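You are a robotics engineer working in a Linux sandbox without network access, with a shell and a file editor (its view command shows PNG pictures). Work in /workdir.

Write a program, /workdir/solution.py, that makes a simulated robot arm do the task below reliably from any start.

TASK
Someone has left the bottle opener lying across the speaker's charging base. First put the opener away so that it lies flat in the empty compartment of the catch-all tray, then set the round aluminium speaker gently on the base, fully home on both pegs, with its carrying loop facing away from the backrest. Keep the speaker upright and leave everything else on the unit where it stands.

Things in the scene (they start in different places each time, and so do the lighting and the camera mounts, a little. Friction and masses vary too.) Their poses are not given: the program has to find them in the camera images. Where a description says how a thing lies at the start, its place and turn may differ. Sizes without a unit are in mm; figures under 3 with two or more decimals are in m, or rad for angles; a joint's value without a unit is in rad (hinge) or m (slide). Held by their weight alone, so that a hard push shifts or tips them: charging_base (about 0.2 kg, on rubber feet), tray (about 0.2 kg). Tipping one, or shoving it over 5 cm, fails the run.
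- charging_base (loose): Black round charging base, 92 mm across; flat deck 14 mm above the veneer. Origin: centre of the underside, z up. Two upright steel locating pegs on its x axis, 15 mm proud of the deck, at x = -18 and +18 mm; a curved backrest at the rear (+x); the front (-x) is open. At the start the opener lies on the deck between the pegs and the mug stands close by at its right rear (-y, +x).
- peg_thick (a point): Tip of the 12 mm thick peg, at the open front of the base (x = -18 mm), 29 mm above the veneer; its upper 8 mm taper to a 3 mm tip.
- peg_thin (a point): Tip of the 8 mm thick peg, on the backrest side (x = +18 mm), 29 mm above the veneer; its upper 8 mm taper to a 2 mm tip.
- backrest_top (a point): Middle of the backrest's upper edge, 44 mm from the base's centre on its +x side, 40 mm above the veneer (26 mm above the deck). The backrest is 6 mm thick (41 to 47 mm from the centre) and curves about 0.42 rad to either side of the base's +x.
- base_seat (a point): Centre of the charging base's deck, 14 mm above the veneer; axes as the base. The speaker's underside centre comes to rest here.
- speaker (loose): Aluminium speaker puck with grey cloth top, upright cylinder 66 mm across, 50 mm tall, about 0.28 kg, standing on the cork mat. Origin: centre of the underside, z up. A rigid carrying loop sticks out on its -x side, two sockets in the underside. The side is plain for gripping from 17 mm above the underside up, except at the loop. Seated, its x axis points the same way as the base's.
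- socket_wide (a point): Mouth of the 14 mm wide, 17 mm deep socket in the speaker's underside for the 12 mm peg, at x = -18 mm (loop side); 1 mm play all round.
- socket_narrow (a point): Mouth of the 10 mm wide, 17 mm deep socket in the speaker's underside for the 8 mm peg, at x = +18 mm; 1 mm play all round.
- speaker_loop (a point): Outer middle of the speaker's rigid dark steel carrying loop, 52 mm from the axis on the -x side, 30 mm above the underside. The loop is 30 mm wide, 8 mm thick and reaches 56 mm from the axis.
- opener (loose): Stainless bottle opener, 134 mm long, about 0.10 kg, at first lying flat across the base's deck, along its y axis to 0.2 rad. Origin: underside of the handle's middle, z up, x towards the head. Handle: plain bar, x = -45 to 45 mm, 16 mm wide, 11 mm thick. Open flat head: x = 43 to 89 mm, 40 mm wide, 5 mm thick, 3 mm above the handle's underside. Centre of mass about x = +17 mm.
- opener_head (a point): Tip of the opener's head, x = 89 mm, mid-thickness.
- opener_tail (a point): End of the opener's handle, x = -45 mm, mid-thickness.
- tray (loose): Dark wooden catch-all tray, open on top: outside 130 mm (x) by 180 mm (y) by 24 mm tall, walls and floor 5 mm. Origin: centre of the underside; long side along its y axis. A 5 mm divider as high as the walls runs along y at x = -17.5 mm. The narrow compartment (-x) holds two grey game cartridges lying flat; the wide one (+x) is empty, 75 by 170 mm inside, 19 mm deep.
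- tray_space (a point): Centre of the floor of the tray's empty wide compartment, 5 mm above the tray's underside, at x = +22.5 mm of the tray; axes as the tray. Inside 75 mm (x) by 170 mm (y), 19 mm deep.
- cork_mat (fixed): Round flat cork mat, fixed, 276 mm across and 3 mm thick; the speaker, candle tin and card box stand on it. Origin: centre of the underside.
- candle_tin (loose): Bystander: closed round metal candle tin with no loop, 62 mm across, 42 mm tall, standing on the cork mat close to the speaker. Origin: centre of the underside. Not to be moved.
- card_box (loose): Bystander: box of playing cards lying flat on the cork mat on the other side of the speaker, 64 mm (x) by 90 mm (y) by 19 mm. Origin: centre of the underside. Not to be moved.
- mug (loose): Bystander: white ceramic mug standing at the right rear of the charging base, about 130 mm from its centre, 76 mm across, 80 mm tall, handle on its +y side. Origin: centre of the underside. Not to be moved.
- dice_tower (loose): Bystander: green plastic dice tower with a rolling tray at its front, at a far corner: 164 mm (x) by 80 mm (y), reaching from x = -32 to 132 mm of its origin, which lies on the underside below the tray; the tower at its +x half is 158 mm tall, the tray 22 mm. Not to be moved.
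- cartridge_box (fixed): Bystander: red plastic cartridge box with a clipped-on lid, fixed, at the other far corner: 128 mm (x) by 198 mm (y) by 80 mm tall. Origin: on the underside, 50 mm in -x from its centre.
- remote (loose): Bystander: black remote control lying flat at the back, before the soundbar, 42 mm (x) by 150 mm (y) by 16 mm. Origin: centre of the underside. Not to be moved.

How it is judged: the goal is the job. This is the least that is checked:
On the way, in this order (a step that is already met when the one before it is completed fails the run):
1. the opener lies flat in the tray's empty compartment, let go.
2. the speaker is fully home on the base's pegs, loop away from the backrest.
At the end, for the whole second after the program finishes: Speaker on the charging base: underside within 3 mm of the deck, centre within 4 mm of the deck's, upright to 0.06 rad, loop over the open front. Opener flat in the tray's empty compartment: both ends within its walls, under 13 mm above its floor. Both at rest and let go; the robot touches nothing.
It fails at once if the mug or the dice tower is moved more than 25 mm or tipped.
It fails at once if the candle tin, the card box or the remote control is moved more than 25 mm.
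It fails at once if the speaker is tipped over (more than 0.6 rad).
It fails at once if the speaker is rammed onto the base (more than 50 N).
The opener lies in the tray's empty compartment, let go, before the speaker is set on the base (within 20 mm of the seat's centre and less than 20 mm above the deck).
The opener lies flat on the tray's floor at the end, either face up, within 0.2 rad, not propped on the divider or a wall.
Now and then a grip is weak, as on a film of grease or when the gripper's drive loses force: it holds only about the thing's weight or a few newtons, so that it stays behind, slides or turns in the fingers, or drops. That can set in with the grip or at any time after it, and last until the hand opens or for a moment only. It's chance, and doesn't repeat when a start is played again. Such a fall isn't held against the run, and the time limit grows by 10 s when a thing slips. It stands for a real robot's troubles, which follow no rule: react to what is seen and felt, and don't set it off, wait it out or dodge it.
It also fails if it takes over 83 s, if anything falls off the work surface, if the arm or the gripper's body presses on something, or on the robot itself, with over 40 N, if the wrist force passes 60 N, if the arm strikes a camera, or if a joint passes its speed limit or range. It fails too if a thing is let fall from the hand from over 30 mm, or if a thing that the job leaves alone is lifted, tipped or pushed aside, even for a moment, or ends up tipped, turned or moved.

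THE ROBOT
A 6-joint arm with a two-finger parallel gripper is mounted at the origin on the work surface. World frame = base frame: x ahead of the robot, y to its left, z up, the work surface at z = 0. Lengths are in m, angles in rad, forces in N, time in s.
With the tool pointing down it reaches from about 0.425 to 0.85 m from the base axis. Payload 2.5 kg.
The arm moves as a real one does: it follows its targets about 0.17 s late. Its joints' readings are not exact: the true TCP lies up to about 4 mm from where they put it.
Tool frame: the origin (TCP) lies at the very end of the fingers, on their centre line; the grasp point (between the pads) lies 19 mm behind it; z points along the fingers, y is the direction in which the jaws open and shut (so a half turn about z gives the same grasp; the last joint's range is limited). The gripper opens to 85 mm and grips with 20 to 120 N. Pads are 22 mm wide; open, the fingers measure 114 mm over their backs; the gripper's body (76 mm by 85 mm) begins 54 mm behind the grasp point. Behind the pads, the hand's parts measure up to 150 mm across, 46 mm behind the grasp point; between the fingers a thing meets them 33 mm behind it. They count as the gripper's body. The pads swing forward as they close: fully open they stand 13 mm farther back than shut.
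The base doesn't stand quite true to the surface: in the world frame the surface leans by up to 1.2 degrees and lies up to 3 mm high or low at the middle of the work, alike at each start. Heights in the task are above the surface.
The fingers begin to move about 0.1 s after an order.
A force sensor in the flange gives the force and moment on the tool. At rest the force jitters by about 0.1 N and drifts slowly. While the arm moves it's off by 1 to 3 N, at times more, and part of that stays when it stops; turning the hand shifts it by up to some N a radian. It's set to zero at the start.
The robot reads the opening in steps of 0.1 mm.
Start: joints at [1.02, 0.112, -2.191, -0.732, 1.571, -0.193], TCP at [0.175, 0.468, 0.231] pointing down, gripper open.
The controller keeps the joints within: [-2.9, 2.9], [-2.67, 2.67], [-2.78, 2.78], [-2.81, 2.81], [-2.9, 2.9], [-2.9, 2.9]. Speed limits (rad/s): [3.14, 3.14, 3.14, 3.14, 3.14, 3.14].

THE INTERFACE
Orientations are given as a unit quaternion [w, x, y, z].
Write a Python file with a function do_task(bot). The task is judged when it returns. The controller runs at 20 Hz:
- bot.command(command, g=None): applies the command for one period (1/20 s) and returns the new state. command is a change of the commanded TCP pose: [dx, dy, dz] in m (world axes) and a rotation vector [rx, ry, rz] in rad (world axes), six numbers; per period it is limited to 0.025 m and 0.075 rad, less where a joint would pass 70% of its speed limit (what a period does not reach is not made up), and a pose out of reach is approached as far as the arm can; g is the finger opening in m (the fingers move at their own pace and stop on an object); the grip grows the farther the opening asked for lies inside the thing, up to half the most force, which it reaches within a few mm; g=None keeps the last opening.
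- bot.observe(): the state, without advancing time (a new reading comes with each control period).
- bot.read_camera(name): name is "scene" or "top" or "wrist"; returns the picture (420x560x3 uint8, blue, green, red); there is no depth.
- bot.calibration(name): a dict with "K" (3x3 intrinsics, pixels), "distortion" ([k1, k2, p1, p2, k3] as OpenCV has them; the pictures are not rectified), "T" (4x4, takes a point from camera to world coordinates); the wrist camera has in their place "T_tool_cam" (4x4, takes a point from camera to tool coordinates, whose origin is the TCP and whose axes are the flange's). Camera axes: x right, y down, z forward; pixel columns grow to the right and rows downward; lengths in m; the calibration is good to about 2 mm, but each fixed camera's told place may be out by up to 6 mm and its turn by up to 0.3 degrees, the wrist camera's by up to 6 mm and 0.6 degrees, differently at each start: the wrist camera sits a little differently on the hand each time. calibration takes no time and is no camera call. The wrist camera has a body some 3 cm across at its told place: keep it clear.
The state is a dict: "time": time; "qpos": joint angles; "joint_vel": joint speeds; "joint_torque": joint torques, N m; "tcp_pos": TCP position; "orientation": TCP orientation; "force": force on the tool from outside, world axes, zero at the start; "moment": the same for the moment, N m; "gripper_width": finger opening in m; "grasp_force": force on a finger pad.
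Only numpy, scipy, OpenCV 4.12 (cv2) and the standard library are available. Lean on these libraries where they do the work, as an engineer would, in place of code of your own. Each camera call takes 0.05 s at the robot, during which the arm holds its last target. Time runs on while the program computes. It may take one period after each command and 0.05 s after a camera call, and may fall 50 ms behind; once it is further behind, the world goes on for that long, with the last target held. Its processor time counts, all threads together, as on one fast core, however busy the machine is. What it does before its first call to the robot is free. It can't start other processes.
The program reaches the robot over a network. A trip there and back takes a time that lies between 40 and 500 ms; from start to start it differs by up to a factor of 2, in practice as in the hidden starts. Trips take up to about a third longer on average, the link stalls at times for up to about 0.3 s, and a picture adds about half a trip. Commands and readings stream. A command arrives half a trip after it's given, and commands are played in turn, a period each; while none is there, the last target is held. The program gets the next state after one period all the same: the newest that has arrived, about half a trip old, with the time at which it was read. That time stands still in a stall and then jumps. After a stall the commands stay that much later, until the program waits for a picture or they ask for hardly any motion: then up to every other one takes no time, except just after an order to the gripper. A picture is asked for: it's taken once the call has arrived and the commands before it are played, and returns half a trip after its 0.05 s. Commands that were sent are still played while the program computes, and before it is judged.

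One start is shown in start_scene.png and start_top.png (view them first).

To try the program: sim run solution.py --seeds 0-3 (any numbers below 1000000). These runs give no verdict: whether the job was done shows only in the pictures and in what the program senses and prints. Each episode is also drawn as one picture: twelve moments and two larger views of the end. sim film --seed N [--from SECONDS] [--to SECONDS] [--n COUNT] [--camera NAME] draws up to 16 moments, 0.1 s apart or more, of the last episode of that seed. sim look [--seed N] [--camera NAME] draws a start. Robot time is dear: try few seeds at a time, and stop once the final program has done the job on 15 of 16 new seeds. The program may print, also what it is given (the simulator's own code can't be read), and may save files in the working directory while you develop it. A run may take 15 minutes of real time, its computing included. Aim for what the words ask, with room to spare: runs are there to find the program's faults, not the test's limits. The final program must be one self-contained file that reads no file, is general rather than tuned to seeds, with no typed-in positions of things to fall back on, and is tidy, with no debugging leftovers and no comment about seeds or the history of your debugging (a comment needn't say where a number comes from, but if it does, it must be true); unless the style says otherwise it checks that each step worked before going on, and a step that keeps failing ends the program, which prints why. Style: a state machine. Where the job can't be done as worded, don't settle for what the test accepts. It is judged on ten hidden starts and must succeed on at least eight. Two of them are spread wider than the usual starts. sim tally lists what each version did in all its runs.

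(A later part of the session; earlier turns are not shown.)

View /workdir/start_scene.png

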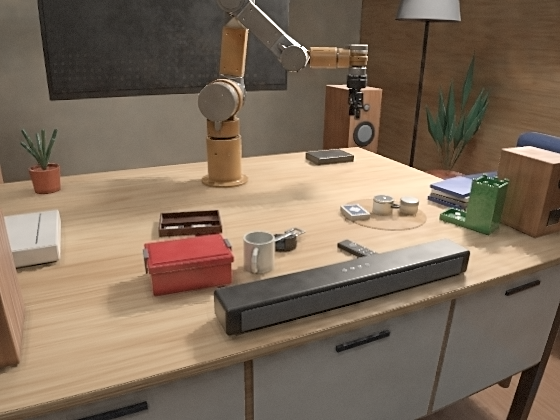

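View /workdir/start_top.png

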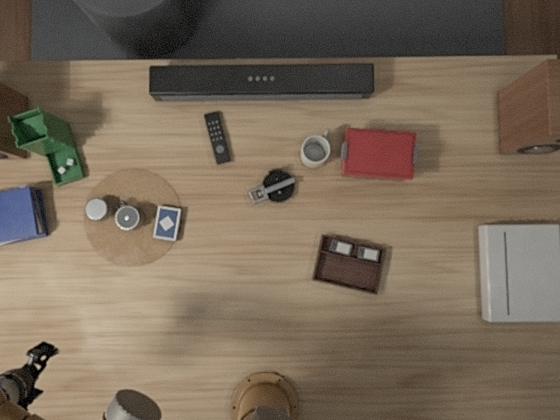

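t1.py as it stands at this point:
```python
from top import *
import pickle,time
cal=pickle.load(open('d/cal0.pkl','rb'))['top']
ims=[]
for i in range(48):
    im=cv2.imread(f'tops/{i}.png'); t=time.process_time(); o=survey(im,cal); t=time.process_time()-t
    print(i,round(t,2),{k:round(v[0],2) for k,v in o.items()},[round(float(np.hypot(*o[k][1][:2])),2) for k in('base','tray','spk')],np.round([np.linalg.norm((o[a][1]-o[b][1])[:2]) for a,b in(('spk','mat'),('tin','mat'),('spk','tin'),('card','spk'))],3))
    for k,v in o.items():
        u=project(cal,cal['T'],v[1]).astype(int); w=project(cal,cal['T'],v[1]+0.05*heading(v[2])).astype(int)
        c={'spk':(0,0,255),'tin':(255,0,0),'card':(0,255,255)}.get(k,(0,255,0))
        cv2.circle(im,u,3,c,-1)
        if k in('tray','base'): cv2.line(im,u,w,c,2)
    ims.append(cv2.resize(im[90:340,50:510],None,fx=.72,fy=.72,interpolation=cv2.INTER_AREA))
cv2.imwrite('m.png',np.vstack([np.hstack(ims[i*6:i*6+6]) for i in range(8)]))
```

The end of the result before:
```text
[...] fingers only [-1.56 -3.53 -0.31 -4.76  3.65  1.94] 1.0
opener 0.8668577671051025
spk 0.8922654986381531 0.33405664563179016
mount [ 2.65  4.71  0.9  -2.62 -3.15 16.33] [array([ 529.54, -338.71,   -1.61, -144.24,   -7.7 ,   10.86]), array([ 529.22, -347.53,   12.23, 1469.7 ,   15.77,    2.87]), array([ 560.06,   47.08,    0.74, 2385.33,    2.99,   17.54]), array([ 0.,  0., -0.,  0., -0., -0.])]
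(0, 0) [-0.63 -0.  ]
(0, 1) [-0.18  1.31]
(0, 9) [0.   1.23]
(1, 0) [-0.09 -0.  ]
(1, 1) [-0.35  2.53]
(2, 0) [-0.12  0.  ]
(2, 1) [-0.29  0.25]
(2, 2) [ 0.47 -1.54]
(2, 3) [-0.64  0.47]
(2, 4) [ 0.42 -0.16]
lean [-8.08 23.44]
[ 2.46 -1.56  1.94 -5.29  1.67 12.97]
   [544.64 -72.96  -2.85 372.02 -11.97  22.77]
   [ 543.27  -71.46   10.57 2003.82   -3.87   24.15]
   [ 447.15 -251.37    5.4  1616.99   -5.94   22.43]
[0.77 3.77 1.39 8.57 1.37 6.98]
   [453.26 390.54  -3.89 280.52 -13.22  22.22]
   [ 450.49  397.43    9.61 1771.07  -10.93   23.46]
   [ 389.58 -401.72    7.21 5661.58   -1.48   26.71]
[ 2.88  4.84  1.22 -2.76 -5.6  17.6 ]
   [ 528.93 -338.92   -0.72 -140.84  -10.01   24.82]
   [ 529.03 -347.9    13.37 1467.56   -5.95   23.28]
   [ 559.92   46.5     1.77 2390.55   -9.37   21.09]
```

```bash
cd /workdir; cat > t6.py <<'E'
import pickle,numpy as np
from scipy.optimize import least_squares
np.set_printoptions(precision=3,suppress=True)
S=[l[2] for n in range(3) for l in pickle.load(open(f'd/v{n}.pkl','rb'))[4]]
q=np.array([s['qpos'] for s in S]);p=np.array([s['tcp_pos'] for s in S])
r=p[:,0]*np.cos(q[:,0])+p[:,1]*np.sin(q[:,0]); l=-p[:,0]*np.sin(q[:,0])+p[:,1]*np.cos(q[:,0]); print(l.mean(),l.std())
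print(np.c_[r,p[:,2],q][::150])
for sg in(1,-1):
    def B(a,b):
        c=a+sg*b
        return np.stack([np.ones_like(a),np.sin(a),np.cos(a),np.sin(c),np.cos(c)],-1)
    c,res,*_=np.linalg.lstsq(B(q[:,1],q[:,2]),np.c_[r,p[:,2]],rcond=None); print(sg,res,c.T)
    if res.max()<0.01:
        for R in(.3,.35,.4,.45,.8):
            for z in(.02,.1,.2):
                s=least_squares(lambda x:B(x[0],x[1])@c-[R,z],[0,-2]).x; print(R,z,s)
E
python3 t6.py
```

```text
0.09565521245985628 2.132494852264913e-05
[[ 0.487  0.227  1.021  0.111 -2.198 -0.727  1.571 -0.193]
 [ 0.549  0.12  -0.338  0.531 -2.118 -1.079  1.571 -1.507]
 [ 0.492  0.181  0.255  0.249 -2.266 -0.947  1.571 -1.631]
 [ 0.489  0.192  1.02   0.207 -2.25  -0.877  1.571 -0.192]
 [ 0.614  0.19   0.027  0.484 -1.83  -0.743  1.571 -0.762]
 [ 0.564  0.19  -0.918  0.379 -2.007 -0.813  1.571 -0.299]
 [ 0.559  0.19   0.126  0.368 -2.027 -0.824  1.571 -0.169]
 [ 0.598  0.189 -0.507  0.451 -1.887 -0.765  1.571 -1.317]
 [ 0.495  0.189  0.498  0.232 -2.24  -0.9    1.571 -1.574]]
1 [0.004 0.005] [[ 0.456 -0.112  0.153 -0.021  0.249]
 [-0.302 -0.23   0.675  0.041  0.175]]
0.3 0.02 [ 0.465 -3.463]
0.3 0.1 [ 0.34  -3.672]
0.3 0.2 [ 0.119 -3.478]
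0.35 0.02 [ 0.491 -3.005]
0.35 0.1 [ 0.297 -3.033]
0.35 0.2 [ 0.061 -3.433]
0.4 0.02 [ 0.546 -2.747]
0.4 0.1 [ 0.352 -2.713]
0.4 0.2 [ 0.001 -2.654]
0.45 0.02 [ 0.61  -2.542]
0.45 0.1 [ 0.424 -2.492]
0.45 0.2 [ 0.106 -2.392]
0.8 0.02 [ 0.982 -1.144]
0.8 0.1 [ 0.871 -1.036]
0.8 0.2 [ 0.726 -0.896]
-1 [0. 0.] [[ 0.18   0.365  0.023  0.313 -0.018]
 [ 0.036  0.011  0.376  0.011  0.285]]
0.3 0.02 [ 1.068 -2.87 ]
0.3 0.1 [ 2.045 -3.624]
0.3 0.2 [-0.435 -2.697]
0.35 0.02 [ 0.909 -2.726]
0.35 0.1 [ 0.416 -2.779]
0.35 0.2 [-0.217 -2.612]
0.4 0.02 [ 0.833 -2.578]
0.4 0.1 [ 0.432 -2.62 ]
0.4 0.2 [-0.048 -2.495]
0.45 0.02 [ 0.806 -2.424]
0.45 0.1 [ 0.473 -2.459]
0.45 0.2 [ 0.09  -2.359]
0.8 0.02 [ 1.229 -0.947]
0.8 0.1 [ 1.084 -0.968]
0.8 0.2 [ 0.958 -0.87 ]
```

```bash
cd /workdir; cat > solution.py <<'E'
"""Put the bottle opener in the tray, then seat the speaker on its charging base.

The top camera gives the rough layout. The wrist camera gives exact poses: edge
models of the things are fitted to its pictures, together with the camera's true
mount (the finger pads serve as a target) and the lean of the surface. A state
machine does the job; each step is checked, and a failed one is tried again.

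A pose is the vector [x, y, z, yaw, tilt about world x, tilt about world y].
"""
from collections import Counter

import cv2
import numpy as np
from scipy.optimize import least_squares
from scipy.spatial.transform import Rotation

cv2.setNumThreads(1)

MM = 1e-3
PERIOD = 0.05
MAX_TRIES = 5

# Robot
OPEN = 0.085
MIN_RADIUS = 0.41           # nearest the TCP is sent to the base axis
WRIST_LIMIT = 2.72          # usable part of the last joint's range
TOOL_DOWN = np.diag([1.0, -1.0, -1.0, 1.0])

# Things
MAT_TOP = 0.003
DECK = 0.014
PEG_HEIGHT = 0.015
TRAY_SPACE = np.array([0.0225, 0.0, 0.005])
OPENER_MIDDLE = 0.022       # along the opener, from its origin
OPENER_BALANCE = 0.017
SPEAKER_WIDTH = 0.066

# Grips: height of the fingertips above the thing's underside, and jaw openings
OPENER_GRIP_HEIGHT = 0.0025
OPENER_JAWS = 0.032
SPEAKER_GRIP_HEIGHT = 0.023
SPEAKER_JAWS = 0.080


class Abort(Exception):
    """The job cannot go on."""


class Slipped(Exception):
    """The held thing has left the fingers."""


# ---------------------------------------------------------------- geometry

def wrap(angle):
    return (angle + np.pi) % (2 * np.pi) - np.pi


def heading(angle):
    return np.array([np.cos(angle), np.sin(angle), 0.0])


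def azimuth(point):
    return np.arctan2(point[1], point[0])


def turns(count):
    return np.arange(count) * 2 * np.pi / count


def matrix(pose):
    c, s = np.cos(pose[3]), np.sin(pose[3])
    T = np.eye(4)
    T[:3, :3] = cv2.Rodrigues(np.array([pose[4], pose[5], 0.0]))[0] @ [[c, -s, 0], [s, c, 0], [0, 0, 1]]
    T[:3, 3] = pose[:3]
    return T


def to_pose(T):
    """Inverse of matrix()."""
    tilt = Rotation.align_vectors([T[:3, 2]], [[0, 0, 1]])[0]
    level = tilt.as_matrix().T @ T[:3, :3]
    return np.array([*T[:3, 3], azimuth(level[:, 0]), *tilt.as_rotvec()[:2]])


def local(pose, x=0.0, y=0.0, z=0.0, yaw=0.0):
    """The pose shifted and turned in its own frame."""
    return np.array([*place(pose, [x, y, z]), pose[3] + yaw, *pose[4:]])


def place(pose, points):
    T = matrix(pose)
    return np.asarray(points) @ T[:3, :3].T + T[:3, 3]


def relative(pose, other):
    """The other pose as seen from the first."""
    return to_pose(np.linalg.inv(matrix(pose)) @ matrix(other))


def hand_pose(state):
    """Measured pose of the hand: the tool frame with z up, so that level means pointing down."""
    T = np.eye(4)
    T[:3, :3] = Rotation.from_quat(state["orientation"], scalar_first=True).as_matrix()
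    T[:3, 3] = state["tcp_pos"]
    return to_pose(T @ TOOL_DOWN)


def tip_setback(opening):
    """How far behind the TCP the fingertips stand at this opening."""
    return 0.013 * (opening / OPEN) ** 2


def project(cal, T_cam, points):
    p = (points - T_cam[:3, 3]) @ T_cam[:3, :3]
    xy = p[..., :2] / p[..., 2:]
    r2 = (xy ** 2).sum(-1, keepdims=True)
    k, K = cal["distortion"], cal["K"]
    return xy * (1 + k[0] * r2 + k[1] * r2 ** 2) * K.diagonal()[:2] + K[:2, 2]


def sample(image, uv):
    return cv2.remap(image, uv.astype(np.float32), None, cv2.INTER_CUBIC, borderMode=cv2.BORDER_REPLICATE)


# ---------------------------------------------------------------- rough search

class Plan:
    """A picture resampled onto a horizontal plane, as brightness and colour relative to its median."""

    def __init__(self, image, cal, T_cam, centre, half, z, res):
        n = np.round(np.broadcast_to(half, 2) / res).astype(int)
        self.res, self.z = res, z
        self.origin = np.asarray(centre[:2]) - n * res
        self.X, self.Y = np.meshgrid(*(self.origin[i] + res * np.arange(2 * n[i] + 1) for i in (0, 1)))
        uv = project(cal, T_cam, np.dstack([self.X, self.Y, np.full_like(self.X, z)]))
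        log = np.log(sample(cv2.GaussianBlur(image, (0, 0), 0.7), uv).astype(np.float32) + 6)
        log -= np.median(log[::4, ::4].reshape(-1, 3), axis=0)
        self.light = log.mean(axis=2)
        self.red = log[..., 2] - log[..., 1]
        self.blue = log[..., 0] - log[..., 2]

    def near(self, point, radius):
        return np.hypot(self.X - point[0], self.Y - point[1]) < radius

    def match(self, channel, shape, half, floor, where, yaws=(0.0,)):
        """(score, pose) of the best normalised correlation; contrast under `floor` counts for little."""
        n = int(round(half / self.res))
        size = (2 * n + 1, 2 * n + 1)
        grid = ((np.arange(4 * n + 2) - 2 * n - 0.5) * self.res / 2).astype(np.float32)
        X, Y = np.meshgrid(grid, grid)
        x0, y0, w, h = cv2.boundingRect(where.astype(np.uint8))
        allowed = where[y0:y0 + h, x0:x0 + w].astype(np.uint8)
        area = cv2.copyMakeBorder(channel, n, n, n, n, cv2.BORDER_REPLICATE)[y0:y0 + h + 2 * n, x0:x0 + w + 2 * n]
        variance = (cv2.blur(area ** 2, size) - cv2.blur(area, size) ** 2)[n:-n, n:-n]
        spread = np.sqrt(variance.clip(0) + floor ** 2) * size[0]
        found = []
        for yaw in yaws:
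            c, s = float(np.cos(yaw)), float(np.sin(yaw))
            drawn = shape(c * X + s * Y, c * Y - s * X).astype(np.float32)
            template = cv2.resize(drawn, size, interpolation=cv2.INTER_AREA)
            template -= template.mean()
            template /= np.linalg.norm(template)
            _, score, _, (col, row) = cv2.minMaxLoc(cv2.matchTemplate(area, template, cv2.TM_CCORR) / spread, allowed)
            x, y = self.origin + self.res * np.array([x0 + col, y0 + row])
            found.append((score, np.array([x, y, 0.0, yaw, 0.0, 0.0])))
        return best(found)

    def blobs(self, mask, width, height):
        """The parts of a mask wider than `width`, as obstacle discs of the given height."""
        k = int(width / self.res)
        solid = cv2.morphologyEx(mask.astype(np.uint8), cv2.MORPH_OPEN, np.ones((k, k)))[::3, ::3] > 0
        x, y = self.X[::3, ::3][solid], self.Y[::3, ::3][solid]
        return np.c_[x, y, np.full_like(x, 2 * self.res), np.full_like(x, height)]


def best(scored):
    return max(scored, key=lambda item: item[0])


def bar(x, y, x0, x1, half_width):
    return (x > x0) & (x < x1) & (np.abs(y) < half_width)


def disc(radius):
    return lambda x, y: 1.0 * (np.hypot(x, y) < radius)


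def mat_shape(x, y):
    return disc(0.138)(x, y) - 0.5 * disc(0.045)(x, y)


def tray_shape(x, y):
    """Dark, with the two bright cartridges."""
    return 1.0 * bar(x, np.abs(y) - 0.038, -0.052, -0.027, 0.022) - bar(x, y, -0.065, 0.065, 0.09)


def base_shape(x, y):
    return -disc(0.046)(x, y)


def loaded_base_shape(x, y):
    """The base with the opener's handle across it."""
    return base_shape(x, y) * (np.abs(x) > 0.008)


def opener_shape(x, y):
    """Centred on the opener's middle."""
    x = x + OPENER_MIDDLE
    head = bar(x, y, 0.043, 0.089, 0.02) & ~bar(x, y, 0.051, 0.082, 0.013)
    return 1.0 * (head | bar(x, y, -0.045, 0.06, 0.008))


def survey(image, cal):
    """Rough poses of the things from the top camera, and the tall bystanders as obstacle discs."""
    def plan(centre, half, z, res):
        return Plan(image, cal, cal["T"], centre, half, z, res)

    def whole(z):
        return plan((0.55, 0.0), (0.45, 0.75), z, 0.005)

    def cans_on(mat):
        """The speaker and the candle tin, the one nearer the mat's centre first."""
        p = plan(mat, 0.18, 0.05, 0.003)
        grey, on_mat = -p.red.clip(-0.1, 0.2), p.near(mat, 0.13)
        a = p.match(grey, disc(0.032), 0.045, 0.03, on_mat)
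        b = p.match(grey, disc(0.032), 0.045, 0.03, on_mat & ~p.near(a[1], 0.06))
        return sorted((a, b), key=lambda can: np.linalg.norm(can[1][:2] - mat[:2]))

    p = whole(0.015)
    red_box = cv2.morphologyEx((p.red > 0.36).astype(np.uint8), cv2.MORPH_OPEN, np.ones((15, 15)))
    red_box = cv2.dilate(red_box, np.ones((5, 5))) > 0
    light = np.where(red_box, 0, p.light)
    free = p.near((0, 0), 0.85) & ~p.near((0, 0), 0.36) & (p.X > 0.15) & ~red_box
    found = {"tray": p.match(light.clip(-1.0, 0.1), tray_shape, 0.115, 0.1, free, turns(36))}
    free &= ~p.near(found["tray"][1], 0.09)

    cork = np.where(red_box | (p.light < -0.75), 0, p.red.clip(0, 0.13))
    mats, left = [], free.copy()
    for _ in range(4):
        score, mat = p.match(cork, mat_shape, 0.16, 0.03, left)
        cans = cans_on(mat)
        mats.append((score + cans[0][0] + cans[1][0], mat, cans))
        left &= ~p.near(mat, 0.15)
    _, mat, (found["speaker"], found["tin"]) = best(mats)
    free &= ~p.near(mat, 0.12)
    found["base"] = p.match(light.clip(-1.2, 0.0), loaded_base_shape, 0.06, 0.1, free, turns(24)[:12])

    base = found["base"][1]
    p = plan(base, 0.25, 0.07, 0.003)
    beside = p.near(base, 0.18) & ~p.near(base, 0.09) & ~p.near(mat, 0.15) & ~p.near(found["tray"][1], 0.09)
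    found["mug"] = p.match(p.blue.clip(0, 0.3) * (p.light > -0.8), disc(0.04), 0.055, 0.03, beside)

    for name in ("tray", "base", "speaker", "tin"):
        if found[name][0] < 0.45:
            raise Abort(f"the top camera does not show the {name}")
    box, tower = whole(0.08), whole(0.158)
    tall = np.vstack([box.blobs(box.red > 0.28, 0.09, 0.08), tower.blobs(tower.red < -0.3, 0.03, 0.158)])
    return {name: pose for name, (_, pose) in found.items()}, tall


# ---------------------------------------------------------------- edge models (sizes in mm)

DARK, BRIGHT, GREY, ANY = range(4)      # what lies on the inner side of an edge


def outline(corners, z, step=3.0, trim=2.0):
    """Samples (point, tangent, outward normal) along an anticlockwise polyline."""
    rows = []
    for a, b in zip(np.array(corners[:-1], float), np.array(corners[1:], float)):
        length = np.linalg.norm(b - a)
        t = (b - a) / length
        for s in np.linspace(trim, length - trim, max(2, int(length / step))):
            rows.append([[*(a + s * t), z], [*t, 0], [t[1], -t[0], 0]])
    return np.array(rows)


def arc(radius, z, count, start=0.0, stop=2 * np.pi):
    angles = start + (stop - start) * (np.arange(count) + 0.5) / count
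    return np.array([[radius * heading(a) + [0, 0, z], heading(a + np.pi / 2), heading(a)] for a in angles])


def spoke(angle, r0, r1, z):
    return outline([r * heading(angle)[:2] for r in (r0, r1)], z, 1.0, 0.8)


def pad(y, length):
    """The tip and the far edge of an open pad's inner face, in the hand's frame."""
    tip = [[[x, y, 13], [1, 0, 0], [0, 0, -1]] for x in np.linspace(-7, 7, 8)]
    edge = [[[-11, y, 13 + z], [0, 0, 1], [-1, 0, 0]] for z in np.linspace(4, length, 10)]
    return np.array(tip + edge)


class Model:
    """Groups of (edge samples, kind of edge, height of the wall under it), and points that glint."""

    def __init__(self, *groups, glints=()):
        rows = np.vstack([g[0] for g in groups])
        self.points, self.tangents, self.normals = rows[:, 0] * MM, rows[:, 1], rows[:, 2]
        self.kind = np.concatenate([np.full(len(g[0]), g[1]) for g in groups])
        self.wall = np.concatenate([np.full(len(g[0]), g[2] * MM) for g in groups])
        self.glints = np.reshape(glints, (-1, 3)) * MM


def mirrored(half):
    return half + [(x, -y) for x, y in reversed(half)]


PADS = Model((pad(42.7, 22), DARK, 0), (pad(-42.7, 32), DARK, 0))
TRAY = Model((outline([(65, -90), (65, 90), (-65, 90), (-65, -90), (65, -90)], 23.5, 7, 5), DARK, 24))
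BASE = Model((arc(45.5, 12.8, 64, 0.65, 2 * np.pi - 0.65), DARK, 13),
             (arc(46.8, 40, 12, -0.38, 0.38), DARK, 26),
             (spoke(0.42, 47, 43, 40), DARK, 0), (spoke(-0.42, 43, 47, 40), DARK, 0),
             glints=[(-18, 0, 28.5), (18, 0, 28.5)])
HANDLE = outline([(40, 7.9), (-45, 7.9), (-45, -7.9), (40, -7.9)], 8.6, 4)
HEAD = outline(mirrored([(43.3, -11), (43.3, -19.7), (88.7, -19.7)]), 8)
OPENER = Model((HANDLE, ANY, 0), (HEAD, GREY, 0))
SPEAKER = Model((arc(28.9, 50, 48), DARK, 0), (arc(5.7, 50.2, 16), ANY, 0), (arc(32.8, 47.5, 48), GREY, 48),
                (outline(mirrored([(-36, 14.5), (-47.4, 14.5), (-55.4, 6.5)]), 30.3, 1.5, 1.5), DARK, 0),
                (outline(mirrored([(-36, -6.7), (-44, -6.7), (-47.5, -3.2)]), 30, 1.5, 1), DARK, 0))

# Points on a dark feature that tells a round thing's yaw, and points just beside that feature.
BACKREST_MARKS = (arc(45.5, 40, 16, -0.4, 0.4)[:, 0] * MM,
                  np.vstack([arc(45.5, 40, 4, 0.48, 0.65), arc(45.5, 40, 4, -0.65, -0.48)])[:, 0] * MM)
LOOP_MARKS = (outline(mirrored([(-38, 11), (-46, 11), (-52, 5)]), 30, 2, 1)[:, 0] * MM,
              np.vstack([outline(mirrored([(-38, 18), (-49, 18), (-59, 8)]), 30, 4, 1),
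                         outline([(-43, 3), (-43, -3)], 30, 1, 0)])[:, 0] * MM)


# ---------------------------------------------------------------- exact poses

class View:
    """A wrist picture and the hand's pose when it was taken."""

    def __init__(self, image, hand):
        self.image, self.hand = image, hand
        smooth = cv2.GaussianBlur(image.astype(np.float32), (0, 0), 0.7)
        self.grey = smooth.mean(axis=2)
        self.neutral = 150 * np.log((smooth[..., 0] + 10) / (smooth[..., 2] + 10))


class Thing:
    """A model to be fitted to some views. The pose of a held thing is relative to the hand."""

    RESTING = (0.02, 0.02, 0.01, 0.2, 0.002, 0.002)     # how far the pose may stray from the guess
    LOOSE = (0.02, 0.02, 0.02, 0.2, 0.1, 0.1)
    FIXED = (1e-5,) * 6

    def __init__(self, model, guess, views, spread=RESTING, held=False):
        self.model, self.views, self.held = model, views, held
        self.guess, self.spread = np.array(guess, float), np.array(spread)
        self.pose = self.guess.copy()
        self.support = 0.0      # share of the model's edges that the pictures bear out


class WristCamera:
    """Finds things in wrist pictures, and learns its own mount and the surface's lean."""

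    SPREAD = np.array([0.004] * 3 + [0.006] * 3 + [0.02] * 2)

    def __init__(self, cal):
        self.cal = cal
        self.errors = np.zeros(8)       # mount shift, mount turn, surface lean

    @property
    def lean(self):
        return self.errors[6:]

    def mount(self, errors=None):
        errors = self.errors if errors is None else errors
        T = TOOL_DOWN @ self.cal["T_tool_cam"]
        T[:3, :3] = cv2.Rodrigues(errors[3:6])[0] @ T[:3, :3]
        T[:3, 3] += errors[:3]
        return T

    def pixels(self, view, points):
        return project(self.cal, matrix(view.hand) @ self.mount(), points)

    def plan(self, view, centre, half, z, res=0.0015):
        return Plan(view.image, self.cal, matrix(view.hand) @ self.mount(), centre, half, z, res)

    def resting(self, pose, z):
        return np.array([pose[0], pose[1], z, pose[3], *self.lean])

    def scan_yaw(self, views, pose, marks, yaws):
        """(contrast, pose) at the yaw that best lays the marks on a dark feature."""
        scored = []
        for yaw in yaws:
            turned = np.array([*pose[:3], yaw, *pose[4:]])
            on, beside = (np.mean([np.log(sample(v.grey, self.pixels(v, place(turned, m))[None]).clip(0) + 10)
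                                   for v in views]) for m in marks)
            scored.append((beside - on, turned))
        return best(scored)

    def edges(self, view, model, T_cam, reach):
        """Search `reach` pixels across each model edge: (points, pixels found, normals, weights, count sought)."""
        offset = T_cam[:3, 3] - model.points
        wall_shown = model.wall * (offset * model.normals).sum(axis=1) / offset[:, 2]
        uv = project(self.cal, T_cam, model.points)
        along = project(self.cal, T_cam, model.points + 1e-4 * model.tangents) - uv
        along /= np.linalg.norm(along, axis=1, keepdims=True)
        outward = project(self.cal, T_cam, model.points + 1e-4 * model.normals) - uv
        across = np.c_[along[:, 1], -along[:, 0]]
        across *= np.sign((outward * across).sum(axis=1, keepdims=True))

        steps = np.arange(-reach - 1, reach + 1.01, 0.5)
        grid = uv[:, None] + steps[:, None] * across[:, None]
        grey, neutral = (sum(sample(image, grid + k * along[:, None]) for k in (-1, 0, 1)) / 3
                         for image in (view.grey, view.neutral))
        rise, steps = grey[:, 2:] - grey[:, :-2], steps[1:-1]
        strength = np.choose(model.kind[:, None], [rise, -rise, neutral[:, :-2] - neutral[:, 2:], np.abs(rise)])
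        peak = (strength * (1 - 0.4 * (steps / reach) ** 2)).argmax(axis=1).clip(1, len(steps) - 2)
        a, b, c = (strength[np.arange(len(uv)), peak + k] for k in (-1, 0, 1))
        shift = steps[peak] + 0.5 * (0.5 * (a - c) / np.minimum(a - 2 * b + c, -1e-6)).clip(-1, 1)

        sought = (uv > 3).all(axis=1) & (uv < [556, 390]).all(axis=1) & (wall_shown < 0.5 * MM)
        ok = sought & (b > 2.5) & (np.abs(shift) < reach)
        rows = [(model.points[ok], (uv + shift[:, None] * across)[ok], across[ok], np.minimum(b[ok] / 8, 1))]
        for point in model.glints:
            spot = self.glint(view, project(self.cal, T_cam, point), reach + 2)
            if spot is not None:
                rows.append(([point, point], [spot, spot], np.eye(2), [2.0, 2.0]))
        return (*(np.concatenate(column) for column in zip(*rows)), sought.sum())

    @staticmethod
    def glint(view, uv, reach):
        """Centre of the small bright spot near a pixel, if there is one."""
        gx, gy = np.meshgrid(*[np.arange(-reach - 4, reach + 4.1, 0.5)] * 2)
        patch = sample(view.grey, uv + np.dstack([gx, gy]))
        spots = cv2.morphologyEx(patch, cv2.MORPH_TOPHAT, np.ones((9, 9))) * (np.hypot(gx, gy) < reach)
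        top = np.unravel_index(spots.argmax(), spots.shape)
        if spots[top] < 12:
            return None
        mass = (spots - spots[top] / 2).clip(0) * (np.hypot(gx - gx[top], gy - gy[top]) < 3)
        return uv + [np.average(gx, weights=mass), np.average(gy, weights=mass)]

    def fit(self, things, calibrate=False, reaches=(8, 5, 3, 2, 2)):
        """Refine the things' poses by robust least squares; with `calibrate`, the mount and the lean too."""
        hands = [[np.eye(4) if t.held else matrix(v.hand) for v in t.views] for t in things]
        old_errors = self.errors.copy()

        def unpack(x):
            errors = x[-8:] * self.SPREAD if calibrate else old_errors
            extra_lean = np.r_[np.zeros(4), errors[6:] - old_errors[6:]]
            return errors, [t.guess + x[6 * i:6 * i + 6] * t.spread + (0 if t.held else extra_lean)
                            for i, t in enumerate(things)]

        def cameras(x):
            errors, poses = unpack(x)
            mount = self.mount(errors)
            inverses = [np.linalg.inv(matrix(pose)) for pose in poses]
            return [inverse @ hand @ mount for inverse, own in zip(inverses, hands) for hand in own]

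        def misfits(x):
            return [((project(self.cal, T, e[0]) - e[1]) * e[2]).sum(axis=1) for T, e in zip(cameras(x), found)]

        def residuals(x):
            return np.concatenate([x] + [r * w for r, w in zip(misfits(x), weights)])

        sightings = [(t, v) for t in things for v in t.views]
        x = np.r_[np.zeros(6 * len(things)), old_errors / self.SPREAD if calibrate else []]
        for reach in reaches:
            found = [self.edges(v, t.model, T, reach) for (t, v), T in zip(sightings, cameras(x))]
            for scale in (reach / 2, reach / 4):
                weights = [e[3] / np.hypot(1, r / scale) / (0.4 * reach) for e, r in zip(found, misfits(x))]
                x = least_squares(residuals, x, method="lm", ftol=0.1, max_nfev=3).x

        self.errors, poses = unpack(x)
        shares = [(np.abs(r) < 1).sum() / max(e[4], 20) for e, r in zip(found, misfits(x))]
        for thing, pose in zip(things, poses):
            thing.pose = pose
            thing.support = np.mean([share for (t, _), share in zip(sightings, shares) if t is thing])

    def find_tray(self, view, near):
        p = self.plan(view, near, 0.16, near[2] + 0.024, 0.002)
        yaws = near[3] + np.linspace(-0.15, 0.15, 9)
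        return self.resting(p.match(p.light.clip(-1, 0.1), tray_shape, 0.115, 0.1, p.near(near, 0.04), yaws)[1], near[2])

    def find_base(self, view, near, shape, yaws=(0.0,)):
        p = self.plan(view, near, 0.13, near[2] + DECK)
        return self.resting(p.match(p.light.clip(-1.2, 0), shape, 0.06, 0.1, p.near(near, 0.04), yaws)[1], near[2])

    def find_opener(self, view, near, radius):
        """(score, pose) of the opener, whose middle lies within `radius` of `near`, at about its height."""
        p = self.plan(view, near, radius + 0.12, near[2] + 0.009, 0.002)
        metal = (p.blue / 0.3).clip(0, 1) * ((p.light + 1.0) / 0.4).clip(0, 1)
        _, rough = p.match(metal, opener_shape, 0.075, 0.1, p.near(near, radius), turns(48))
        yaws = rough[3] + np.linspace(-0.08, 0.08, 7)
        score, pose = p.match(metal, opener_shape, 0.075, 0.1, p.near(rough, 0.01), yaws)
        return score, local(self.resting(pose, near[2]), -OPENER_MIDDLE)

    def find_cans(self, view, near, radius):
        """The two best grey discs, as (loop contrast, pose), the likelier speaker first."""
        p = self.plan(view, near, radius + 0.05, near[2] + 0.049)
        grey, where, cans = p.blue.clip(0, 0.4) - p.red.clip(-0.3, 0.1), p.near(near, radius), []
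        for _ in range(3):
            score, pose = p.match(grey, disc(0.032), 0.042, 0.03, where)
            where &= ~p.near(pose, 0.055)
            if score > 0.5:
                cans.append(self.scan_yaw([view], self.resting(pose, near[2]), LOOP_MARKS, turns(72)))
        return sorted(cans, key=lambda can: -can[0])


# ---------------------------------------------------------------- clearance

def discs(pose, rows):
    """Obstacle discs (x, y, radius, top) in the world, from rows in a thing's frame, in mm."""
    rows = np.array(rows, float) * MM
    return np.c_[place(pose, rows[:, [0, 1, 3]]), rows[:, 2]][:, [0, 1, 3, 2]]


BACKREST_DISCS = [(*(44 * heading(a)[:2]), 3.5, 40) for a in np.linspace(-0.38, 0.38, 7)]
PEG_DISCS = [(-18, 0, 6, 29), (18, 0, 4, 29)]
LOOP_DISCS = [(x, y, 4, 34) for x in (-30, -38, -46) for y in (-11, 11)] + [(-52, 0, 4, 34)]
TRAY_DISCS = ([(x, y, 2.5, 24) for x in (-62.5, -17.5, 62.5) for y in range(-88, 89, 8)]
              + [(x, y, 2.5, 24) for x in range(-60, 61, 8) for y in (-87.5, 87.5)])


def clearance(hand, opening, obstacles):
    """Least sideways gap between the hand at this pose and the obstacles that reach up to it."""
    side, tips = opening / 2 / MM, tip_setback(opening) / MM
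    parts = [(x, sign * (side + 4), 4, tips) for x in (-7, 0, 7) for sign in (-1, 1)]
    parts += [(0, sign * (side + 6), 9, tips + 12) for sign in (-1, 1)]
    parts += [(0, -55, 20, 65), (0, 55, 20, 65), (0, 0, 50, 73), (80, 25, 25, 120)]
    parts = discs(hand, parts)
    gaps = np.linalg.norm(parts[:, None, :2] - obstacles[:, :2], axis=2) - parts[:, 2:3] - obstacles[:, 2]
    return gaps[parts[:, 3:] < obstacles[:, 3] + 0.003].min(initial=1.0)


def sweep(start, goal, shares):
    """Poses on the way between two poses, swinging about the robot's base."""
    a, b = (np.r_[np.hypot(p[0], p[1]), azimuth(p), p[2:]] for p in (start, goal))
    q = a + np.asarray(shares)[:, None] * (b - a)
    return np.c_[q[:, 0] * np.cos(q[:, 1]), q[:, 0] * np.sin(q[:, 1]), q[:, 2:]]


def highest_on_way(start, goal, half_width, obstacles):
    path = sweep(start, goal, np.linspace(0, 1, 60))
    gaps = np.linalg.norm(path[:, None, :2] - obstacles[:, :2], axis=2).min(axis=0) - obstacles[:, 2]
    return obstacles[gaps < half_width, 3].max(initial=0.0)


# ---------------------------------------------------------------- motion

class Arm:
    """Streams smooth motions and watches the grip meanwhile."""

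    def __init__(self, bot):
        self.bot = bot
        self.state = bot.observe()
        self.target = hand_pose(self.state)
        self.grip_width = None      # set while a thing is held
        self.delay = 0.4            # from an order to word of its effect

    def step(self, pose=None, opening=None):
        pose = self.target if pose is None else pose
        turn = Rotation.from_matrix(matrix(pose)[:3, :3] @ matrix(self.target)[:3, :3].T).as_rotvec()
        self.state = self.bot.command([*(pose[:3] - self.target[:3]), *turn], opening)
        self.target = pose
        if self.grip_width is not None and self.state["gripper_width"] < self.grip_width - 0.005:
            self.grip_width = None
            raise Slipped

    def hold(self, seconds, opening=None):
        for _ in range(round(seconds / PERIOD)):
            self.step(opening=opening)

    def wrist_angle(self, pose):
        """The last joint's angle at a pose."""
        now = hand_pose(self.state)
        return wrap(self.state["qpos"][5] + azimuth(pose) - azimuth(now) - pose[3] + now[3])

    def reachable(self, pose):
        return abs(self.wrist_angle(pose)) < WRIST_LIMIT

    def turn_to(self, pose):
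        """The change of yaw that leads to a pose without passing the last joint's stop."""
        return azimuth(pose) - azimuth(self.target) - self.wrist_angle(pose) + self.wrist_angle(self.target)

    def path(self, goal, speed):
        start, goal = self.target, np.array(goal)
        turn, swing = self.turn_to(goal), azimuth(goal) - azimuth(start)
        goal[3] = start[3] + turn
        length = np.linalg.norm(np.diff(sweep(start, goal, np.linspace(0, 1, 9))[:, :3], axis=0), axis=1).sum()
        seconds = max(length / speed, abs(turn) / 1.4, abs(turn - swing) / 1.9,
                      np.linalg.norm(goal[4:] - start[4:]) / 0.5, PERIOD)
        ramp = np.hanning(2 + int(np.clip(speed * 20, 2, 7)))[1:-1]
        shares = np.cumsum(np.convolve(np.ones(int(np.ceil(seconds / PERIOD))), ramp))
        return sweep(start, goal, shares / shares[-1])

    def move(self, goal, speed=0.35, opening=None):
        for pose in self.path(goal, speed):
            self.step(pose, opening)

    def rise(self, z, speed=0.2, opening=None):
        if z > self.target[2]:
            self.move([*self.target[:2], z, *self.target[3:]], speed, opening)

    def look(self):
        """Come to rest and take a wrist picture."""
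        self.hold(0.45)
        before = self.state["time"]
        image = self.bot.read_camera("wrist")
        self.state = self.bot.observe()
        self.delay = 0.7 * self.delay + 0.3 * (0.15 + min(self.state["time"] - before, 0.8))
        return View(image, hand_pose(self.state))

    def adopt(self, view):
        """Take the pose measured at rest as the commanded one, so that errors do not add up."""
        self.target = view.hand.copy()

    def settle(self):
        """Wait until the arm has arrived; returns the force felt there."""
        self.hold(0.25)
        forces = []
        for _ in range(30):
            self.step()
            arrived = np.linalg.norm(self.state["tcp_pos"] - self.target[:3]) < 0.002
            if arrived and np.abs(self.state["joint_vel"]).max() < 0.02:
                forces.append(self.state["force"])
            if len(forces) == 3:
                break
        return np.mean(forces or [self.state["force"]], axis=0)

    def lower(self, goal, limit, overrun=0.005):
        """Feel the way to a pose; stop and return True if pushed back with more than `limit` N."""
        rest = self.settle()
        way = list(self.path(goal, overrun / self.delay))
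        for pose in way + way[-1:] * round(self.delay / PERIOD):
            self.step(pose)
            if self.state["force"][2] - rest[2] > limit:
                self.step(np.array([*pose[:2], self.state["tcp_pos"][2], *pose[3:]]))
                return True
        return False

    def jaws(self, opening):
        """Order an opening and wait until the fingers have stopped."""
        self.hold(self.delay, opening)
        widths = []
        while len(widths) < 40 and (len(widths) < 4 or np.ptp(widths[-4:]) > 0.0003):
            stamp = self.state["time"]
            self.step()
            if self.state["time"] > stamp:
                widths.append(self.state["gripper_width"])

    def grip(self, width):
        """Close on a thing of this width; True if it is held firmly."""
        self.jaws(max(width - 0.015, 0.0))
        held = abs(self.state["gripper_width"] - width) < 0.004 and self.state["grasp_force"] > 15
        self.grip_width = self.state["gripper_width"] if held else None
        return held

    def release(self, opening):
        self.grip_width = None
        self.jaws(opening)


# ---------------------------------------------------------------- the job

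class Job:
    """Each state is a method that returns the next state, or None when the job is done."""

    def __init__(self, bot):
        self.bot = bot
        self.arm = Arm(bot)
        self.camera = WristCamera(bot.calibration("wrist"))
        self.poses = {}         # the things' latest known poses
        self.tall = None        # cartridge box and dice tower, as obstacle discs
        self.early = []         # things seen so far that serve to calibrate the camera
        self.in_hand = None     # pose of the held thing relative to the hand
        self.opener_stowed = False

    def run(self):
        state, visits = self.survey, Counter()
        while state:
            visits[state] += 1
            if visits[state] > MAX_TRIES:
                raise Abort(f"'{state.__name__}' failed {MAX_TRIES} times")
            self.say(state.__name__)
            try:
                state = state()
            except Slipped:
                state = self.recover

    def say(self, text):
        print(f"{self.arm.state['time']:5.1f} s  {text}")

    def retry(self, reason, state):
        self.say("  " + reason)
        return state

    # ---- helpers

    def obstacles(self, without=()):
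        shapes = {"mug": [(0, 0, 42, 80)], "tin": [(0, 0, 31, 45)], "tray": TRAY_DISCS,
                  "speaker": [(0, 0, 33, 50)] + LOOP_DISCS, "base": BACKREST_DISCS + PEG_DISCS}
        return np.vstack([self.tall] + [discs(self.poses[name], rows)
                                        for name, rows in shapes.items() if name not in without])

    def travel(self, goal, opening=None):
        """Move the empty hand to a pose, over anything in the way."""
        safe = highest_on_way(self.arm.target, goal, 0.075, self.obstacles()) + 0.02
        self.arm.rise(safe)
        if goal[2] < safe:
            self.arm.move([*goal[:2], safe, *goal[3:]], opening=opening)
        self.arm.move(goal, opening=opening)

    def viewpoint(self, point, yaw, z, lead):
        """Hand pose that puts the camera `lead` beyond a point along the yaw, as nearly as the arm can."""
        pose = np.array([*(point[:2] + lead * heading(yaw)[:2]), z, yaw, *self.camera.lean])
        pose = local(pose, *-self.camera.mount()[:2, 3])
        pose[:2] *= max(1.0, MIN_RADIUS / np.hypot(*pose[:2]))
        return pose

    def inspect(self, point, yaws, z, lead):
        """Look at a point with the open hand, at the yaw that is quickest to reach and suits the arm."""
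        def cost(pose):
            astray = np.linalg.norm(place(pose, self.camera.mount()[:3, 3])[:2] - point[:2]) - lead
            return abs(self.arm.turn_to(pose)) + 50 * astray + 10 * (not self.arm.reachable(pose))

        self.travel(min((self.viewpoint(point, yaw, z, lead) for yaw in yaws), key=cost), OPEN)
        view = self.arm.look()
        self.arm.adopt(view)
        return view

    def any_yaw(self):
        return self.arm.target[3] + turns(16)

    def opener_grasp(self):
        """Hand pose for the opener: near its balance, clear of the pegs, the camera over its head if it can be."""
        opener, obstacles = self.poses["opener"].copy(), self.obstacles()
        opener[4:] = self.camera.lean
        options = []
        for x in np.arange(-0.030, 0.0301, 0.002):
            for yaw in (0.0, np.pi):
                hand = local(opener, x, 0, OPENER_GRIP_HEIGHT, yaw)
                hand[2] = place(self.poses["opener"], [x, 0, OPENER_GRIP_HEIGHT])[2]
                if self.arm.reachable(hand):
                    gap = min(clearance(hand, opening, obstacles) for opening in (0.018, OPENER_JAWS))
                    options.append((8 * min(gap, 0.003) - abs(x - OPENER_BALANCE) - 0.002 * yaw, hand))
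        return best(options)[1]

    def opener_release(self):
        """Hand pose that lays the held opener in the middle of the empty compartment."""
        options = []
        for yaw in (-np.pi / 2, np.pi / 2):
            goal = local(local(self.poses["tray"], *TRAY_SPACE, yaw), -OPENER_MIDDLE)
            hand = to_pose(matrix(goal) @ np.linalg.inv(matrix(self.in_hand)))
            gap = clearance(hand, OPENER_JAWS, self.obstacles(without=["tray"]))
            options.append((300 * min(gap, 0.02) - abs(self.arm.turn_to(hand)) - 100 * (not self.arm.reachable(hand)), hand))
        return best(options)[1]

    def speaker_grasp(self):
        """Hand pose for the speaker that suits both where it stands and the base, the loop in view if it can be."""
        speaker, seat = self.poses["speaker"], local(self.poses["base"], z=DECK)
        others = self.obstacles(without=["speaker"])
        height = SPEAKER_GRIP_HEIGHT - tip_setback(SPEAKER_WIDTH)
        options = []
        for yaw in turns(72):
            hands = [local(pose, z=height, yaw=yaw) for pose in (speaker, seat)]
            if all(self.arm.reachable(hand) for hand in hands):
                gap = min(clearance(hand, opening, np.vstack([others, discs(pose, LOOP_DISCS)]))
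                          for hand, pose in zip(hands, (speaker, seat)) for opening in (SPEAKER_WIDTH, SPEAKER_JAWS))
                options.append((min(gap, 0.008) - 0.001 * abs(yaw - np.pi), hands[0]))
        return best(options)[1]

    def see_held(self, model, view):
        """Fit the held thing, starting from where it should be in the hand."""
        thing = Thing(model, self.in_hand, [view], Thing.LOOSE, held=True)
        self.camera.fit([thing], reaches=(12, 8, 5, 3, 2, 2))
        return thing

    # ---- states

    def survey(self):
        self.poses, self.tall = survey(self.bot.read_camera("top"), self.bot.calibration("top"))
        return self.locate_tray

    def locate_tray(self):
        view = self.inspect(self.poses["tray"], self.any_yaw(), 0.19, 0.05)
        tray = Thing(TRAY, self.camera.find_tray(view, self.poses["tray"]), [view], Thing.LOOSE)
        self.camera.fit([tray])
        self.poses["tray"] = self.camera.resting(tray.pose, tray.pose[2])
        if tray.support < 0.5:
            return self.retry("the tray's rim is not clear", self.locate_tray)
        self.early = [view]
        return self.locate_base

    def locate_base(self):
        camera, rough = self.camera, self.poses["base"]
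        first = self.inspect(rough, rough[3] + turns(2), 0.14, 0.015)
        pads = Thing(PADS, np.zeros(6), self.early + [first], Thing.FIXED, held=True)
        camera.fit([pads], calibrate=True, reaches=(20, 10, 4, 2))
        base = camera.find_base(first, rough, loaded_base_shape, rough[3] + np.linspace(-0.3, 0.3, 7))
        score, opener = camera.find_opener(first, local(base, z=DECK), 0.06)
        if score < 0.5:
            return self.retry("no opener seen on the base", self.locate_base)

        second = self.inspect(base, opener[3] + turns(2) * [1, 0] + [0, 0], 0.11, 0.04) \
            if self.arm.reachable(opener) else self.inspect(base, [opener[3] + np.pi], 0.11, 0.02)
        views = [first, second]
        across = np.concatenate([opener[3] + side + np.linspace(-0.3, 0.3, 13) for side in (-np.pi / 2, np.pi / 2)])
        _, base = camera.scan_yaw(views, base, BACKREST_MARKS, across)
        things = {"base": Thing(BASE, base, views), "opener": Thing(OPENER, opener, views),
                  "tray": Thing(TRAY, camera.find_tray(self.early[0], self.poses["tray"]), self.early)}
        camera.fit([pads, *things.values()], calibrate=True, reaches=(10, 6, 3, 2, 2))
        if min(thing.support for thing in (pads, *things.values())) < 0.45:
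            return self.retry("the models do not fit the pictures", self.locate_base)
        self.poses.update({name: thing.pose for name, thing in things.items()})
        return self.grasp_opener

    def grasp_opener(self):
        arm, hand = self.arm, self.opener_grasp()
        self.travel(local(hand, z=0.05), OPENER_JAWS)
        arm.move(local(hand, z=0.016), 0.12)
        if arm.lower(hand, 8.0, 0.008):
            arm.rise(hand[2] + 0.04)
            return self.retry("the fingers met something on the way down", self.locate_opener)
        if not arm.grip(0.016):
            arm.release(OPENER_JAWS)
            return self.retry("no firm grip on the opener", self.locate_opener)
        self.in_hand = relative(hand, self.poses["opener"])
        self.in_hand[[1, 2, 4, 5]] = 0, -OPENER_GRIP_HEIGHT, 0, 0
        return self.stow_opener

    def stow_opener(self):
        arm, hand = self.arm, self.opener_release()
        height = max(highest_on_way(arm.target, hand, 0.085, self.obstacles()) + 0.035, hand[2] + 0.07)
        arm.rise(arm.target[2] + 0.025, 0.08)
        arm.rise(height)
        arm.move([*hand[:2], height, *hand[3:]])
        held = self.see_held(OPENER, arm.look())
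        if held.support > 0.4 and np.abs(held.pose[4:]).max() < 0.15:
            arm.move(local(hand, z=0.012), 0.12)
        arm.lower(local(hand, z=-0.002), 3.0)
        arm.release(OPENER_JAWS - 0.004)
        self.poses["opener"] = to_pose(matrix(hand) @ matrix(self.in_hand))
        arm.rise(hand[2] + 0.04, 0.12)
        return self.check_opener

    def check_opener(self):
        space = local(self.poses["tray"], *TRAY_SPACE)
        view = self.inspect(space, [self.arm.target[3]], 0.12, 0.06)
        _, guess = self.camera.find_opener(view, space, 0.05)
        opener = Thing(OPENER, guess, [view], Thing.LOOSE)
        self.camera.fit([opener])
        ends = place(relative(space, opener.pose), [[-0.045, 0, 0], [0.089, 0, 0]])
        if opener.support < 0.4 or (np.abs(ends) > [0.035, 0.085, 0.008]).any():
            return self.retry("the opener does not lie flat in the compartment", self.locate_opener)
        self.opener_stowed = True
        return self.locate_speaker

    def locate_opener(self):
        """Find the opener again, wherever it has come to lie."""
        near = local(self.poses["opener"], OPENER_MIDDLE)
        near[2] = self.poses["base"][2] + 0.005
        first = self.inspect(near, self.any_yaw(), 0.22, 0.07)
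        score, guess = self.camera.find_opener(first, near, 0.13)
        if score < 0.4:
            return self.retry("the opener is not in sight", self.locate_opener)
        middle = local(guess, OPENER_MIDDLE)
        second = self.inspect(middle, guess[3] + turns(2), 0.12, 0.05)
        opener = Thing(OPENER, self.camera.find_opener(second, middle, 0.03)[1], [first, second], Thing.LOOSE)
        self.camera.fit([opener], reaches=(12, 8, 5, 3, 2, 2))
        self.poses["opener"] = opener.pose
        if opener.support < 0.35:
            return self.retry("the opener's outline is not clear", self.locate_opener)
        return self.grasp_opener

    def locate_speaker(self):
        camera, near = self.camera, self.poses["speaker"]
        first = self.inspect(near, self.any_yaw(), 0.18, 0.05)
        cans = camera.find_cans(first, near, 0.13)
        if not cans or cans[0][0] < 0.15:
            return self.retry("no upright speaker in sight", self.locate_speaker)
        self.poses["speaker"] = cans[0][1]
        for _, can in cans[1:]:
            if min(np.linalg.norm(can[:2] - pose[:2]) for pose in (self.poses["tin"], near)) < 0.025:
                self.poses["tin"] = np.array([*can[:2], can[2] - MAT_TOP, *can[3:]])
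        second = self.inspect(cans[0][1], [self.speaker_grasp()[3]], 0.11, 0.035)
        speaker = Thing(SPEAKER, cans[0][1], [first, second])
        camera.fit([speaker], reaches=(10, 6, 3, 2, 2))
        self.poses["speaker"] = speaker.pose
        if speaker.support < 0.45:
            return self.retry("the speaker's outline is not clear", self.locate_speaker)
        return self.grasp_speaker

    def grasp_speaker(self):
        arm, hand = self.arm, self.speaker_grasp()
        arm.move(local(hand, z=0.045), 0.2, SPEAKER_JAWS)
        if arm.lower(hand, 8.0, 0.02):
            arm.rise(hand[2] + 0.05)
            return self.retry("the fingers met something on the way down", self.locate_speaker)
        if not arm.grip(SPEAKER_WIDTH):
            arm.release(SPEAKER_JAWS)
            arm.rise(hand[2] + 0.05)
            return self.retry("no firm grip on the speaker", self.locate_speaker)
        self.in_hand = relative(hand, self.poses["speaker"])
        return self.lift_speaker

    def lift_speaker(self):
        arm, start = self.arm, self.arm.target
        arm.move(local(start, z=0.012), 0.05)
        held = self.see_held(SPEAKER, arm.look())
        if held.support < 0.3 or self.in_hand[2] - held.pose[2] > 0.004:
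            arm.lower(start, 4.0)
            arm.release(SPEAKER_JAWS)
            arm.rise(start[2] + 0.05)
            return self.retry("the speaker did not come up with the hand", self.locate_speaker)
        self.in_hand = held.pose
        return self.carry_speaker

    def carry_speaker(self):
        """Bring the speaker beside the base, and measure both in one picture."""
        arm, camera, base = self.arm, self.camera, self.poses["base"]
        goal = self.viewpoint(base, base[3] - self.in_hand[3], base[2] + 0.075, 0.01)
        clear = highest_on_way(arm.target, goal, 0.07, self.obstacles(without=["speaker"])) + 0.018 - self.in_hand[2]
        goal[2] = max(goal[2], clear)
        arm.rise(goal[2], 0.15)
        arm.move(goal, 0.3)
        view = arm.look()
        arm.adopt(view)
        guess = camera.find_base(view, base, base_shape)
        guess = camera.scan_yaw([view], guess, BACKREST_MARKS, base[3] + np.linspace(-0.4, 0.4, 21))[1]
        seen = Thing(BASE, guess, [view], (0.02, 0.02, 0.001, 0.2, 0.001, 0.001))
        camera.fit([seen])
        held = self.see_held(SPEAKER, view)
        if min(seen.support, held.support) < 0.3:
            return self.retry("the base or the held speaker is not clear", self.carry_speaker)
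        self.poses["base"], self.in_hand = seen.pose, held.pose
        return self.seat_speaker

    def seat_speaker(self):
        arm, seat = self.arm, local(self.poses["base"], z=DECK)

        def hand(height):
            return to_pose(matrix(local(seat, z=height)) @ np.linalg.inv(matrix(self.in_hand)))

        arm.move([*hand(0.04)[:2], arm.target[2], *hand(0.04)[3:]], 0.2)
        arm.move(hand(PEG_HEIGHT + 0.005), 0.1)
        arm.lower(hand(-0.002), 5.0, 0.004)
        arm.hold(arm.delay)
        if hand_pose(arm.state)[2] > hand(0.004)[2]:
            arm.move(hand(0.04), 0.08)
            return self.retry("the speaker stopped short of the deck", self.carry_speaker)
        arm.release(SPEAKER_JAWS)
        self.poses["speaker"] = seat
        arm.move(hand(0.045), 0.12)
        return self.check_speaker

    def check_speaker(self):
        seat = local(self.poses["base"], z=DECK)
        view = self.inspect(seat, [self.arm.target[3]], 0.11, 0.04)
        speaker = Thing(SPEAKER, seat, [view], Thing.LOOSE)
        self.camera.fit([speaker])
        self.poses["speaker"] = speaker.pose
        if speaker.support < 0.4 or (np.abs(relative(seat, speaker.pose)) > [0.004, 0.004, 0.004, 0.15, 0.06, 0.06]).any():
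            return self.retry("the speaker is not home", self.locate_speaker)
        return None

    def recover(self):
        """The held thing is gone: look for it below where the hand was."""
        name = "speaker" if self.opener_stowed else "opener"
        pose = to_pose(matrix(hand_pose(self.arm.state)) @ matrix(self.in_hand))
        self.poses[name] = self.camera.resting(pose, self.poses[name][2])
        self.arm.rise(0.1)
        return self.retry(f"the {name} slipped", self.locate_speaker if self.opener_stowed else self.locate_opener)


def do_task(bot):
    job = Job(bot)
    try:
        job.run()
        job.say("done: the opener is in the tray and the speaker is home")
    except Abort as reason:
        job.say(f"giving up: {reason}")
E
cat > dev.py <<'E'
import sys,pickle,glob,time,traceback,os
sys.path.insert(0,'/workdir')
import importlib,solution as S
import numpy as np
np.set_printoptions(precision=1,suppress=True,linewidth=160)
NAMES={id(getattr(S,n)):n for n in('PADS','TRAY','BASE','OPENER','SPEAKER')}
class Rec:
    def __init__(s,bot): s.bot=bot; s.log=[]; s.pics=[]; s.tag=''
    def __getattr__(s,n): return getattr(s.bot,n)
    def command(s,c,g=None):
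        st=s.bot.command(c,g); s.log.append((s.tag,s.job.arm.target.copy(),g,st)); return st
    def read_camera(s,n):
        im=s.bot.read_camera(n); s.pics.append((s.tag,n,im,s.bot.observe())); return im
def do_task(bot):
    r=Rec(bot); fits=[]
    ofit=S.WristCamera.fit; osay=S.Job.say; oinit=S.Job.__init__
    def fit(self,things,**k):
        t0=time.process_time(); e0=self.errors.copy(); ofit(self,things,**k)
        for t in things:
            if t.model is not S.PADS or t.support<0.8: print('        ',NAMES[id(t.model)],'held' if t.held else '',t.pose*1e3,'moved',(t.pose-t.guess)[:4]*1e3,'sup %.2f'%t.support,'cpu %.2f'%(time.process_time()-t0))
            fits.append((r.tag,NAMES[id(t.model)],t.guess,t.spread,t.pose,t.held,t.support,[(v.image,v.hand) for v in t.views],e0,self.errors.copy()))
        if k.get('calibrate'): print('         errors',self.errors*1e3)
    def say(self,t):
        if t[0]!=' ': r.tag=t
        osay(self,t)
    def init(self,b): oinit(self,b); r.job=self
    S.WristCamera.fit=fit; S.Job.say=say; S.Job.__init__=init
    try: S.do_task(r)
    except Exception: traceback.print_exc(file=sys.stdout)
    S.WristCamera.fit=ofit; S.Job.say=osay; S.Job.__init__=oinit
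    name='/workdir/d/r%d_%d.pkl'%(int(time.time())%100000,os.getpid()%1000+np.random.default_rng().integers(1000)*1000)
    pickle.dump(dict(cal={n:bot.calibration(n) for n in('top','wrist')},log=r.log,pics=r.pics,fits=fits,poses=r.job.poses,tall=r.job.tall),open(name,'wb')); print(name,'delay %.2f'%r.job.arm.delay)
E
cat > t1.py <<'E'
from solution import *
import pickle,time,sys
cal=pickle.load(open('d/cal0.pkl','rb'))['top']
ims=[];o0=int(sys.argv[1])
for i in range(o0,o0+48):
    im=cv2.imread(f'tops/{i}.png'); o,tall=survey(im,cal)
    for d in tall: cv2.circle(im,project(cal,cal['T'],d[[0,1,3]]).astype(int),1,(255,255,255),-1)
    for k,v in o.items():
        z=[0,0,{'mug':.07,'speaker':.05,'tin':.05}.get(k,.015)]
        u=project(cal,cal['T'],v[:3]+z).astype(int); w=project(cal,cal['T'],v[:3]+z+0.05*heading(v[3])).astype(int)
        c={'speaker':(0,0,255),'tin':(255,0,0),'mug':(0,255,255)}.get(k,(0,255,0))
        cv2.circle(im,u,4,c,-1)
        if k in('tray','base'): cv2.line(im,u,w,c,2)
    ims.append(cv2.resize(im[90:340,50:510],None,fx=.72,fy=.72,interpolation=cv2.INTER_AREA))
cv2.imwrite('m.png',np.vstack([np.hstack(ims[i*6:i*6+6]) for i in range(8)]))
E
python3 t1.py 0; sim run dev.py --seeds 0
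```

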